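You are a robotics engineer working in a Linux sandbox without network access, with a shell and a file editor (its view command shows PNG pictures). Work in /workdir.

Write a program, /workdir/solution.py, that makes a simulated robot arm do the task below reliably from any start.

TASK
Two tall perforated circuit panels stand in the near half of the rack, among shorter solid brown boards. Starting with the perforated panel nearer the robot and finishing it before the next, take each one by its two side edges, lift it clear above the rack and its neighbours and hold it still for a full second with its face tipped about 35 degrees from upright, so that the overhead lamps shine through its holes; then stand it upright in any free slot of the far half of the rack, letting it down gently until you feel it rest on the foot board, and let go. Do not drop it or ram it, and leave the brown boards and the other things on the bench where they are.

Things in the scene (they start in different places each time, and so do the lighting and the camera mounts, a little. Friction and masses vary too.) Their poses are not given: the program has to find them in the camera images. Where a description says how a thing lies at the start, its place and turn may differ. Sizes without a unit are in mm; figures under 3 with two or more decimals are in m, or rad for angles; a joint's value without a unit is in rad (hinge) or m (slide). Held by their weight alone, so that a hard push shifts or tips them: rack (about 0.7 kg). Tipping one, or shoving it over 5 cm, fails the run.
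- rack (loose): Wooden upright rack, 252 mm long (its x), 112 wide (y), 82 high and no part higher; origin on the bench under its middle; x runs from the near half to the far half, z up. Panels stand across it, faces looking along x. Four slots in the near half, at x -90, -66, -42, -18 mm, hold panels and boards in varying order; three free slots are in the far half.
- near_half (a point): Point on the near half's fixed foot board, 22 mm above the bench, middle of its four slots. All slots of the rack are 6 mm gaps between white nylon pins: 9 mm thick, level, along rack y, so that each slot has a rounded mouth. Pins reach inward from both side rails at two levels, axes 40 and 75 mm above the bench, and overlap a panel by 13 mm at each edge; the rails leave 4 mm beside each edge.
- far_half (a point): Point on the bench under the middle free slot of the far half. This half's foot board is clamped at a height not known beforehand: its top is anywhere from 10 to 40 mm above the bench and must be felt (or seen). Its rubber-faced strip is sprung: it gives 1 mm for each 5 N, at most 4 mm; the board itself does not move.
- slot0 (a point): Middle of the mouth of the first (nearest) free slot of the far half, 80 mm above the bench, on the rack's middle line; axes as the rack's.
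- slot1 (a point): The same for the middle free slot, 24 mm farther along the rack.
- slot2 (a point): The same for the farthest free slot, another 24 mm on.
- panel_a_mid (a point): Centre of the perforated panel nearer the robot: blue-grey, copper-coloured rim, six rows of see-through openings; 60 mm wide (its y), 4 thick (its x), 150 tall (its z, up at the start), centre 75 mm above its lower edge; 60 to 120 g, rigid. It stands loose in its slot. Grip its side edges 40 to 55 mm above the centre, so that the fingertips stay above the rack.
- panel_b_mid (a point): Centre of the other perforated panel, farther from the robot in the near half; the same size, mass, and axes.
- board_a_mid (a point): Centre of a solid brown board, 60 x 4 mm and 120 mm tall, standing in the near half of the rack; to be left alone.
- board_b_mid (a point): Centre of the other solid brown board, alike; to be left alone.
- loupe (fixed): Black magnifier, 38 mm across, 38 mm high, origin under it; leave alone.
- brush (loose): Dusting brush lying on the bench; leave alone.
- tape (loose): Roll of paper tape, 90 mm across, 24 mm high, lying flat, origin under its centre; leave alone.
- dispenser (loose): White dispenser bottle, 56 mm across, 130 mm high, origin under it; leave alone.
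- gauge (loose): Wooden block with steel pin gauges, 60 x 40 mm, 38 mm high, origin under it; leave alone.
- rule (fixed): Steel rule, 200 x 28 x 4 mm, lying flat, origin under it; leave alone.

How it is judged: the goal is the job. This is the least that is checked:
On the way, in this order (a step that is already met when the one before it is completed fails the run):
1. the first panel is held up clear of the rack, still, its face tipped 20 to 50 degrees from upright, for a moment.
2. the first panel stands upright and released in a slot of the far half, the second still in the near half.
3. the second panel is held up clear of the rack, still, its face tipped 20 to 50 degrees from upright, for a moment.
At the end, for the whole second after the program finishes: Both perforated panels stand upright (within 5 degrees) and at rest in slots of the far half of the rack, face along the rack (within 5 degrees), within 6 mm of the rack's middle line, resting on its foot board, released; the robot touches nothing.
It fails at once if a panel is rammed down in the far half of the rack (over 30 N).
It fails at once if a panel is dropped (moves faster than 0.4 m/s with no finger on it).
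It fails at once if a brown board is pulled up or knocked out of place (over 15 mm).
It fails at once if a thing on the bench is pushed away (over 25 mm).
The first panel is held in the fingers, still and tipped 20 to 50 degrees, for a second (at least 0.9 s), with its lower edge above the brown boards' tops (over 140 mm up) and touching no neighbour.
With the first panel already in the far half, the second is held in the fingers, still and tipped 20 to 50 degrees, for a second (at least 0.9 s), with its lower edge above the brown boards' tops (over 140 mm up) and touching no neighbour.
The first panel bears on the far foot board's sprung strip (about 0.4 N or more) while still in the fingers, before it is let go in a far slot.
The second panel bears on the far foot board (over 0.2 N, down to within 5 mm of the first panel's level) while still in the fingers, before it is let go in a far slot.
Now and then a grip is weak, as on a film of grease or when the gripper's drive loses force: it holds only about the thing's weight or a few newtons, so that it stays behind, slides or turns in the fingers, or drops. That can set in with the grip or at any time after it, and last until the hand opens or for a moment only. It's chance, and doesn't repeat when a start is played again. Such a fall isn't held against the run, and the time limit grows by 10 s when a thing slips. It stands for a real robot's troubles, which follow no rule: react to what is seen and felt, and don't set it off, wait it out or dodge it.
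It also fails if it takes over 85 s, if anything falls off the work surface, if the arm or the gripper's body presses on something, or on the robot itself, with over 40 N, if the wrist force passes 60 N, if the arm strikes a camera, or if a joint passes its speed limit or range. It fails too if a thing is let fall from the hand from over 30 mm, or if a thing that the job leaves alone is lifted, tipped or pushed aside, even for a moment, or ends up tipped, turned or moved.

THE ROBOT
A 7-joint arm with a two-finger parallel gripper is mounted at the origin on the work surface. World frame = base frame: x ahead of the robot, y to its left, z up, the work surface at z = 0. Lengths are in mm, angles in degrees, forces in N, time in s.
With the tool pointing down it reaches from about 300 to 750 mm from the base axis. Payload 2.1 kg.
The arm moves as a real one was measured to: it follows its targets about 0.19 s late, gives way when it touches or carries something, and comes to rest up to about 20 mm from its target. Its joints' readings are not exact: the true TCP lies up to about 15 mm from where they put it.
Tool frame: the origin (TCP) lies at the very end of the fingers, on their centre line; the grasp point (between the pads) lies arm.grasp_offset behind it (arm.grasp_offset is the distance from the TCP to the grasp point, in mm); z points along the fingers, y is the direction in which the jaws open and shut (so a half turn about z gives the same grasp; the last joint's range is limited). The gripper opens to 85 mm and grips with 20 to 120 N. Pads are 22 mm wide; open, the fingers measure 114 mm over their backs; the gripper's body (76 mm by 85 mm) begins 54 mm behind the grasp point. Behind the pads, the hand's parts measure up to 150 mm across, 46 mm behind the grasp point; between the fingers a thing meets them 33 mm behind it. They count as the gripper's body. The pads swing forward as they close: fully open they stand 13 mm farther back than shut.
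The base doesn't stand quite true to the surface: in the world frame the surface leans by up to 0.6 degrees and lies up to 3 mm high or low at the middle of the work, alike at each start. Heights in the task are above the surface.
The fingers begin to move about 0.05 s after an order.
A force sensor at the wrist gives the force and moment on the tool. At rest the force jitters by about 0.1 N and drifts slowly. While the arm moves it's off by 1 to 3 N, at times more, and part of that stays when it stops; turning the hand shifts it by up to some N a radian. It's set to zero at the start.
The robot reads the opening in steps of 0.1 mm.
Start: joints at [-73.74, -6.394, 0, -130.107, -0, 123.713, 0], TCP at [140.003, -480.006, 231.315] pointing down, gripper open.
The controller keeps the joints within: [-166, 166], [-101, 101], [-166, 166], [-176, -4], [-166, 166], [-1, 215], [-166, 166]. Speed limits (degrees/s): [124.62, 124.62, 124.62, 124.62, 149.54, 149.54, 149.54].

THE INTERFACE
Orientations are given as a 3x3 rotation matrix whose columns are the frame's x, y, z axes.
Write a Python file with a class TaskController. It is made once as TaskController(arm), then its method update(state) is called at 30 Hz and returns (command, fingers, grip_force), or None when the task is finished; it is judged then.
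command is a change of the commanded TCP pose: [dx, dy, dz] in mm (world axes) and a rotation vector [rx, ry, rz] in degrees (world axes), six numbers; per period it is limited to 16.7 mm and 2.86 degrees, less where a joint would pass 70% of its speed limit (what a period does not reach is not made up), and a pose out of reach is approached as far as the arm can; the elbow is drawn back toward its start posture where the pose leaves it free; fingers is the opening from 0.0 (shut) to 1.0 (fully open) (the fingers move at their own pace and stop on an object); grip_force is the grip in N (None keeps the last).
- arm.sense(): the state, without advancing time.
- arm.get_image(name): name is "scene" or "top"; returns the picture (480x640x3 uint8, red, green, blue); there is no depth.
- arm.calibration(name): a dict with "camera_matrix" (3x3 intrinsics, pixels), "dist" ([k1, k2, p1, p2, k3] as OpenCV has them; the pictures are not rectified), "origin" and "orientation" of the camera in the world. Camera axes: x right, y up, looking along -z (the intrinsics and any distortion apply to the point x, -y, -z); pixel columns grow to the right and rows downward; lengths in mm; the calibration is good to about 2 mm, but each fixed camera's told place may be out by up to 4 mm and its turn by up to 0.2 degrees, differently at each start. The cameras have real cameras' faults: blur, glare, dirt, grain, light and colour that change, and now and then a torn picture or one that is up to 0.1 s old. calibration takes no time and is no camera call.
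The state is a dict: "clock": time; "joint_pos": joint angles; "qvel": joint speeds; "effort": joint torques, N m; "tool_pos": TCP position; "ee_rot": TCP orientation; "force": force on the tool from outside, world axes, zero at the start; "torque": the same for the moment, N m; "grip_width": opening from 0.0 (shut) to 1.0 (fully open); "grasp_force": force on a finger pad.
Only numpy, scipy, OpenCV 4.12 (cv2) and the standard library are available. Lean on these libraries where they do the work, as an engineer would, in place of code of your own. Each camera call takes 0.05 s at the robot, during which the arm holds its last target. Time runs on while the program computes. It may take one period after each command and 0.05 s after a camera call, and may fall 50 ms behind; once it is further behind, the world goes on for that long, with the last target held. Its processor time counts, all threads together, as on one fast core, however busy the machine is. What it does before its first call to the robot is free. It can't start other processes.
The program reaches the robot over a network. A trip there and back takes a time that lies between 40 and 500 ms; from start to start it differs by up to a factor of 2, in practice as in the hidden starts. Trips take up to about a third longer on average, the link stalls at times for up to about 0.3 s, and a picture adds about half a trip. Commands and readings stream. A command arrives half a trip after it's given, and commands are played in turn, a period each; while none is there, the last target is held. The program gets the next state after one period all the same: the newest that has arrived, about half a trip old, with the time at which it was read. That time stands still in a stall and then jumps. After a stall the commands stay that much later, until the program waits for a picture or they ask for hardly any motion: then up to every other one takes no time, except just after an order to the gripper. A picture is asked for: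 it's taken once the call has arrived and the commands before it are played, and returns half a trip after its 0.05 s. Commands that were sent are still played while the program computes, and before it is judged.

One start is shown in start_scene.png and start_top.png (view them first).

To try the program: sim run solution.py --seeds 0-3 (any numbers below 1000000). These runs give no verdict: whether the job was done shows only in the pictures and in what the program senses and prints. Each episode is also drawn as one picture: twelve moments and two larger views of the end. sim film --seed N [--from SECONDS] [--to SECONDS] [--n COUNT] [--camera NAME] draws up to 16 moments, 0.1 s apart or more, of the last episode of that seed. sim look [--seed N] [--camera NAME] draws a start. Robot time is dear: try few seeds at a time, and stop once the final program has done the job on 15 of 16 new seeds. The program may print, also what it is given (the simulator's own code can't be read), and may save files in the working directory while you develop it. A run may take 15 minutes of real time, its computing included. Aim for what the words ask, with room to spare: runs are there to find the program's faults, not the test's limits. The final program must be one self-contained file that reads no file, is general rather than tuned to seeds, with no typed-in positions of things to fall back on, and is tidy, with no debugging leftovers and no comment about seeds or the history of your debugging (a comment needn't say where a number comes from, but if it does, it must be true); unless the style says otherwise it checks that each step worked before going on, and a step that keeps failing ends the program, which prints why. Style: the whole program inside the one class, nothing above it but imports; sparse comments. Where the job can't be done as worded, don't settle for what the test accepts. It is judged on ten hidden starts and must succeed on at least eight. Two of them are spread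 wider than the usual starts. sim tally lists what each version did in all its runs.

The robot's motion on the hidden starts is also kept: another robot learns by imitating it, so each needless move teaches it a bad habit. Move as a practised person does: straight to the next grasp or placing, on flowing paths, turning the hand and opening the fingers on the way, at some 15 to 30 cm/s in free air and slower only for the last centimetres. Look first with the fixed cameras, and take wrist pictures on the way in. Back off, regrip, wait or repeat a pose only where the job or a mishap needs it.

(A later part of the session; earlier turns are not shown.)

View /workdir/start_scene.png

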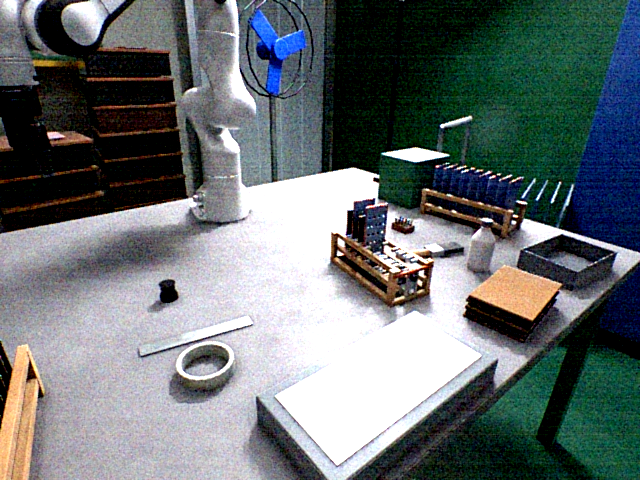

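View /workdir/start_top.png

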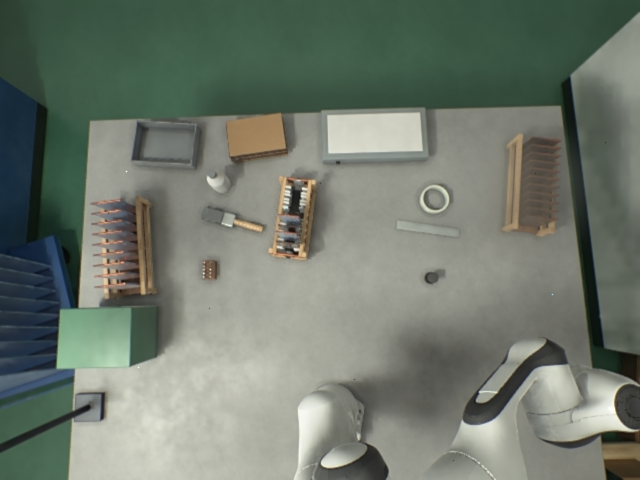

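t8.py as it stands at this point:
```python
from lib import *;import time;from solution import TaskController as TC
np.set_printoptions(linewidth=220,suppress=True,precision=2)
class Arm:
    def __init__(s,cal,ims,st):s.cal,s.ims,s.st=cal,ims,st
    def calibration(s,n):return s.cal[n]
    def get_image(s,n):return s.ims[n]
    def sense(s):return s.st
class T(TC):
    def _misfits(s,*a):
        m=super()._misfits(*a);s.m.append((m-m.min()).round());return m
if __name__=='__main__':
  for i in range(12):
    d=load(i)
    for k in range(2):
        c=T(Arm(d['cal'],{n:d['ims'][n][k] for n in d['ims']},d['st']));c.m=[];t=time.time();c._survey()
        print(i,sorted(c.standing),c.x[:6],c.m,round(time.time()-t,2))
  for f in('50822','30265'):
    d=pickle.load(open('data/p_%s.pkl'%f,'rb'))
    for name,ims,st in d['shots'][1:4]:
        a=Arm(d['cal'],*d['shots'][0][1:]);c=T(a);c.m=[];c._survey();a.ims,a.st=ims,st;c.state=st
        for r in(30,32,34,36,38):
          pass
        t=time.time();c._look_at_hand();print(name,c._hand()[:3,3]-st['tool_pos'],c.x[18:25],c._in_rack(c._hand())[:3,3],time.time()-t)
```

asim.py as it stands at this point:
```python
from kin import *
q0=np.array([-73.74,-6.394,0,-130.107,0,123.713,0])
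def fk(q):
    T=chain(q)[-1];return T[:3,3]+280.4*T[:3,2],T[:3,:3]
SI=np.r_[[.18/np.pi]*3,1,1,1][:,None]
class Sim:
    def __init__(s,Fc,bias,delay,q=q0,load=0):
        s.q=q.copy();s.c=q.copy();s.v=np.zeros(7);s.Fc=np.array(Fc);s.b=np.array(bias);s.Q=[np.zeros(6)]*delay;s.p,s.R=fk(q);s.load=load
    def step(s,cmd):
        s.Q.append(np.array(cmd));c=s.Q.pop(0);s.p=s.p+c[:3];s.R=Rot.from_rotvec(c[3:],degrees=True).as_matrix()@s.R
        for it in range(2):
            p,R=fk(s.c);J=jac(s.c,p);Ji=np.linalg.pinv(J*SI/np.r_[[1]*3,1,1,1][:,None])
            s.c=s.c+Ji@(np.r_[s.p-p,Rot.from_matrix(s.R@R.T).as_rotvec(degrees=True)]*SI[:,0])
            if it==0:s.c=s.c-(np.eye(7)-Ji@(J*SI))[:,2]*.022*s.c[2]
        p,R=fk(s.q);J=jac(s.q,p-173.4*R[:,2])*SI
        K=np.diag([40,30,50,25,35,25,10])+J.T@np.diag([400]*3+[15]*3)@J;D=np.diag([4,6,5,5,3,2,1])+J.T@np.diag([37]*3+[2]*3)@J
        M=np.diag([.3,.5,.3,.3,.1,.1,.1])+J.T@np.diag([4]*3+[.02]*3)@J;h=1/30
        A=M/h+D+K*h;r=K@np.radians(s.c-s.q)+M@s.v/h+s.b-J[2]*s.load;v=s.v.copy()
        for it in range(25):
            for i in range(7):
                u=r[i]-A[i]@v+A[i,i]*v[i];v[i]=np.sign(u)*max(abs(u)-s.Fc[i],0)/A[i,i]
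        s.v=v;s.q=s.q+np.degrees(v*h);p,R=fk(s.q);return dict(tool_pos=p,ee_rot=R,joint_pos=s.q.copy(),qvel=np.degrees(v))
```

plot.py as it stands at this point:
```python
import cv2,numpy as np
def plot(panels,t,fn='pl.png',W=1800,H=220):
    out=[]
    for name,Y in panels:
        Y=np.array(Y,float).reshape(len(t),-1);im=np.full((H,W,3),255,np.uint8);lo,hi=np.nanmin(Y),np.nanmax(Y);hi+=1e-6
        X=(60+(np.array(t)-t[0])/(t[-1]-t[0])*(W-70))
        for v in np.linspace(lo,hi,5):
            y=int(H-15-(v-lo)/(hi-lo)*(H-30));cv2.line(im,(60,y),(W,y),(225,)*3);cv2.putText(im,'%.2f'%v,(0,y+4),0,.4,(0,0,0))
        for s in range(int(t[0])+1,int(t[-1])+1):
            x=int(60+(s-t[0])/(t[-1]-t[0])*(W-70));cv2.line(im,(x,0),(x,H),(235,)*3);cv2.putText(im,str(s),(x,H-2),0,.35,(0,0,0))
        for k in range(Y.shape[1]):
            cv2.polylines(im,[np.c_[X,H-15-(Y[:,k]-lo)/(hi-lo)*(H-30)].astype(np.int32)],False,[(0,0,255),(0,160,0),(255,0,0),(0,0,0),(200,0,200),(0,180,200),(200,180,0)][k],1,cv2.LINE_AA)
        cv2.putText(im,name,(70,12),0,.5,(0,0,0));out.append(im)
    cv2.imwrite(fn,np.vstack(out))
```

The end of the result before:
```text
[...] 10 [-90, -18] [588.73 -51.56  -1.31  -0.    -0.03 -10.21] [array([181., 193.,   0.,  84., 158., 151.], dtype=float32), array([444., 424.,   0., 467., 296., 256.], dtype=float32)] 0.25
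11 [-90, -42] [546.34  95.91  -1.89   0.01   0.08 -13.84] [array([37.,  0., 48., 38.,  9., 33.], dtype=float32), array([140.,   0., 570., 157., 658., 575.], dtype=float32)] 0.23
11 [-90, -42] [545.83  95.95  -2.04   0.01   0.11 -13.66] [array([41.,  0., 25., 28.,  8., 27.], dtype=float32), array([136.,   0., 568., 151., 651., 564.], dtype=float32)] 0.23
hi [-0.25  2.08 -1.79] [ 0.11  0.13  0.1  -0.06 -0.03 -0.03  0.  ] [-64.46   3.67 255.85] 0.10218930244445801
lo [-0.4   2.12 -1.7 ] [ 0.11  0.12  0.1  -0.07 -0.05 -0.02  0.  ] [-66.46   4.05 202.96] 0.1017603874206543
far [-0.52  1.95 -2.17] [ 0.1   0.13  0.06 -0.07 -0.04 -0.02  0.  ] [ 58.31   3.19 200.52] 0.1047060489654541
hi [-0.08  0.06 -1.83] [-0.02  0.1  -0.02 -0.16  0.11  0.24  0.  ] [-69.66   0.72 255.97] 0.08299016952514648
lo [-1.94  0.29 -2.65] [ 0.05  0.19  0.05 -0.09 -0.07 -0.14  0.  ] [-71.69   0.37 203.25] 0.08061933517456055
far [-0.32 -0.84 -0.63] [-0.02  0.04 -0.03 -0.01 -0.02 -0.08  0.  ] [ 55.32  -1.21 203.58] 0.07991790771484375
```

```bash
cd /workdir; cat > t9.py <<'E'
from t8 import *
out=[]
for f in('50822','30265'):
    d=pickle.load(open('data/p_%s.pkl'%f,'rb'))
    for name,ims,st in d['shots'][1:6]:
        c=T(Arm(d['cal'],ims,st));g=np.log(cv2.GaussianBlur(ims['top'].mean(2).astype(np.float32),(0,0),.7)+20)
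        a=np.linspace(0,2*np.pi,48,endpoint=False);ci=np.c_[np.cos(a),np.sin(a),0*a];P=c._view('top')@c._hand()@c._pose((0,0,-80-280.4))
        ring=lambda r:c._project('top',c._apply(P,r*ci));sh=.25*np.mgrid[-40:41,-40:41].reshape(2,-1).T[:,None];best=[]
        for r in np.arange(26,42,.5):
            k=np.tanh(2*(c._sample(g,ring(r+2)+sh)-c._sample(g,ring(r-2)+sh))).mean(1);best.append((round(float(k.max()),2),float(r),sh[k.argmax(),0].tolist()))
        b=max(best);print(name,b)
        u,v=ring(0)[0].astype(int);im=cv2.resize(ims['top'][v-35:v+35,u-35:u+35,::-1],None,fx=5,fy=5,interpolation=cv2.INTER_CUBIC)
        for p in (ring(b[1])+b[2]-(u-35,v-35)+.5)*5:cv2.circle(im,tuple(p.astype(int)),1,(0,0,255),-1)
        out.append(im)
cv2.imwrite('z.png',np.vstack([np.hstack(out[:5]),np.hstack(out[5:])]))
E
python3 t9.py
cat > t10.py <<'E'
from t8 import *;from asim import Sim,fk,q0;from plot import plot
d=load(3)
def trial(cls,seed,pl=False):
    r=np.random.default_rng(seed)
    S=Sim(np.array([.88,1.05,.75,.76,.78,.7,.37])*r.uniform(.85,1.15,7),np.array([.4,1.3,-.1,-.55,0,.05,.1])+r.normal(0,.15,7)*[1,2,1,1,.5,.5,.3],r.integers(5,8),load=.5)
    st=dict(S.step(np.zeros(6)),force=np.zeros(3),clock=0);c=cls(Arm(d['cal'],None,st));c.x[:6]=r.uniform(510,620),r.uniform(-140,170),0,0,0,r.uniform(-15,15)
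    sl=sorted(r.choice([-90,-66,-42,-18],2,replace=False));c.standing=dict.fromkeys(sl,22);c.x[25:]=0,106,0;L=[];M=[]
    def mark(n,tip=np.eye(4)):
        e=c._between(c._in_rack(c.target@tip),c._in_rack(c._hand()@tip));M.append(e)
        if pl:print(n,round(c.state['clock'],1),e)
    def pic(n):
        for k in range(n):yield np.zeros(6)
    def job():
      for s,g in zip(sl,(82,34)):
        yield from c._move(*c._route_to(s));yield from c._settle();mark('above');yield from pic(15)
        c.x[:2]+=r.normal(0,3,2);grip=c._grip_pose(s)
        yield from c._move(c._raised(grip,54),grip,speed=130);yield from c._settle(tolerance=2);mark('grip');yield from c._pause(.6,lambda:0)
        c._note_grip(s,c.standing.pop(s));S.load=1.5
        lifted=c._raised(c.target@c._held(),193);shown=c._rack()@c._pose((g,0,215),(0,-35,0));e=[]
        for u in c._move(lifted,shown,tip=c._held(),overlap=.25):
            p=c._in_rack(c._panel())
            if p[2,3]<80:e.append(p[:2,3].copy())
            yield u
        e=np.array(e);e=np.abs(e-e[0]).max(0);M.append(np.r_[e,0,0,0,0])
        if pl:print('lift',e)
        yield from c._settle();mark('show');a=c._panel();yield from c._pause(1.2,lambda:0);M.append(c._between(a,c._panel()));yield from pic(8)
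        yield from c._move(c._rack()@c._pose((g,0,102)),tip=c._held());yield from c._settle();mark('hover',c._held());yield from pic(8);c.x[:2]+=r.normal(0,1,2)
        yield from c._move(*[c._rack()@c._pose((g,0,z)) for z in(99,88)],tip=c._held(),speed=60);yield from c._settle(tolerance=1.5,tip=c._held(),still=False)
        for z in(78,30):
          while c._in_rack(c._panel())[2,3]>z: yield c._track(c._raised(c.target,-.6),z>70)
          mark('z%d'%z,c._held())
        c.standing[g]=30;S.load=.5;yield from c._pause(.6,lambda:0)
    for k,u in enumerate(job()):
        c.state=dict(S.step(u),force=np.zeros(3),clock=k/30);L.append(np.r_[c._in_rack(c._hand())[:3,3],c._between(c._hand(),c.sent),c.trim,c.rub,u])
    L=np.array(L)
    if pl:plot([('pos',L[:,:3]),('trim',L[:,9:12]),('trimr',L[:,12:15]),('rub246',L[:,16:21:2]),('rub',L[:,15:22:2]),('u',L[:,22:25])],np.arange(len(L))/30)
    return np.array(M),len(L)/30
def f(s):return trial(TC,s)
if __name__=='__main__':
    trial(TC,0,True)
    from multiprocessing import Pool
    R=Pool(4).map(f,range(16));M=np.array([r[0] for r in R]).reshape(32,-1,6)
    for n,a,b in zip('above grip lift show drift hover z78 z30'.split(),np.sqrt((M**2).mean(0)),abs(M).max(0)):print(n,a,b)
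    print(np.mean([r[1] for r in R]))
E
OMP_NUM_THREADS=1 python3 t10.py
```

View /workdir/z.png

View /workdir/pl.png

```text
hi (0.72, 31.5, [-2.5, 0.75])
lo (0.69, 31.0, [-2.25, 1.0])
far (0.6, 31.0, [-2.0, 2.0])
m1 (0.55, 30.5, [-2.75, 1.75])
m2 (0.55, 30.5, [-2.75, 1.75])
hi (0.82, 31.5, [1.0, 1.25])
lo (0.8, 31.5, [1.0, 1.5])
far (0.71, 31.0, [1.25, 2.5])
m1 (0.54, 30.5, [-2.5, 2.25])
m2 (0.52, 30.0, [-2.5, 2.25])
above 4.3 [-0.79  0.15 -5.16  0.21  0.59 -0.01]
grip 6.2 [-1.89 -0.49 -2.5  -0.09  0.06 -0.08]
lift [1.13 3.87]
show 9.1 [-2.09 -1.8  -5.24 -0.26 -0.08 -0.29]
hover 11.8 [ 7.45 -0.3  -5.41 -0.85  0.64  0.14]
z78 14.0 [-0.05 -0.37  5.06  0.07  0.11 -0.01]
z30 16.7 [-0.49 -0.55  5.23  0.06  0.06 -0.  ]
above 19.7 [ 5.26  2.73  0.34  0.3  -0.3   0.05]
grip 21.6 [-0.96 -1.69 -4.62 -0.14  0.37 -0.09]
lift [1.73 0.39]
show 24.2 [-6.29  0.19 -7.06  0.19 -0.22 -0.27]
hover 26.9 [ 7.86 -0.55 -6.07 -1.02  0.67  0.19]
z78 29.1 [-0.06 -0.37  5.23 -0.03  0.12 -0.  ]
z30 31.8 [-0.4  -1.02  5.39 -0.14  0.03  0.02]
above [3.72 1.42 4.49 0.2  0.38 0.15] [5.84 3.26 7.54 0.41 0.59 0.31]
grip [1.5  0.84 4.34 0.12 0.32 0.1 ] [2.31 1.77 5.57 0.23 0.49 0.24]
lift [1.72 1.46 0.   0.   0.   0.  ] [3.69 3.87 0.   0.   0.   0.  ]
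show [5.46 1.92 3.12 0.27 0.41 0.33] [8.22 4.37 7.06 0.56 0.66 0.75]
drift [6.41 2.19 4.45 0.34 0.33 0.28] [12.68  5.6   7.71  0.69  0.79  0.58]
hover [7.17 0.84 5.43 0.42 0.71 0.16] [8.92 2.12 6.72 1.02 0.92 0.36]
z78 [0.54 0.54 5.05 0.09 0.09 0.08] [1.26 1.73 5.98 0.24 0.16 0.18]
z30 [0.39 0.94 5.01 0.09 0.06 0.09] [0.79 2.45 5.94 0.19 0.11 0.29]
31.222916666666666
```

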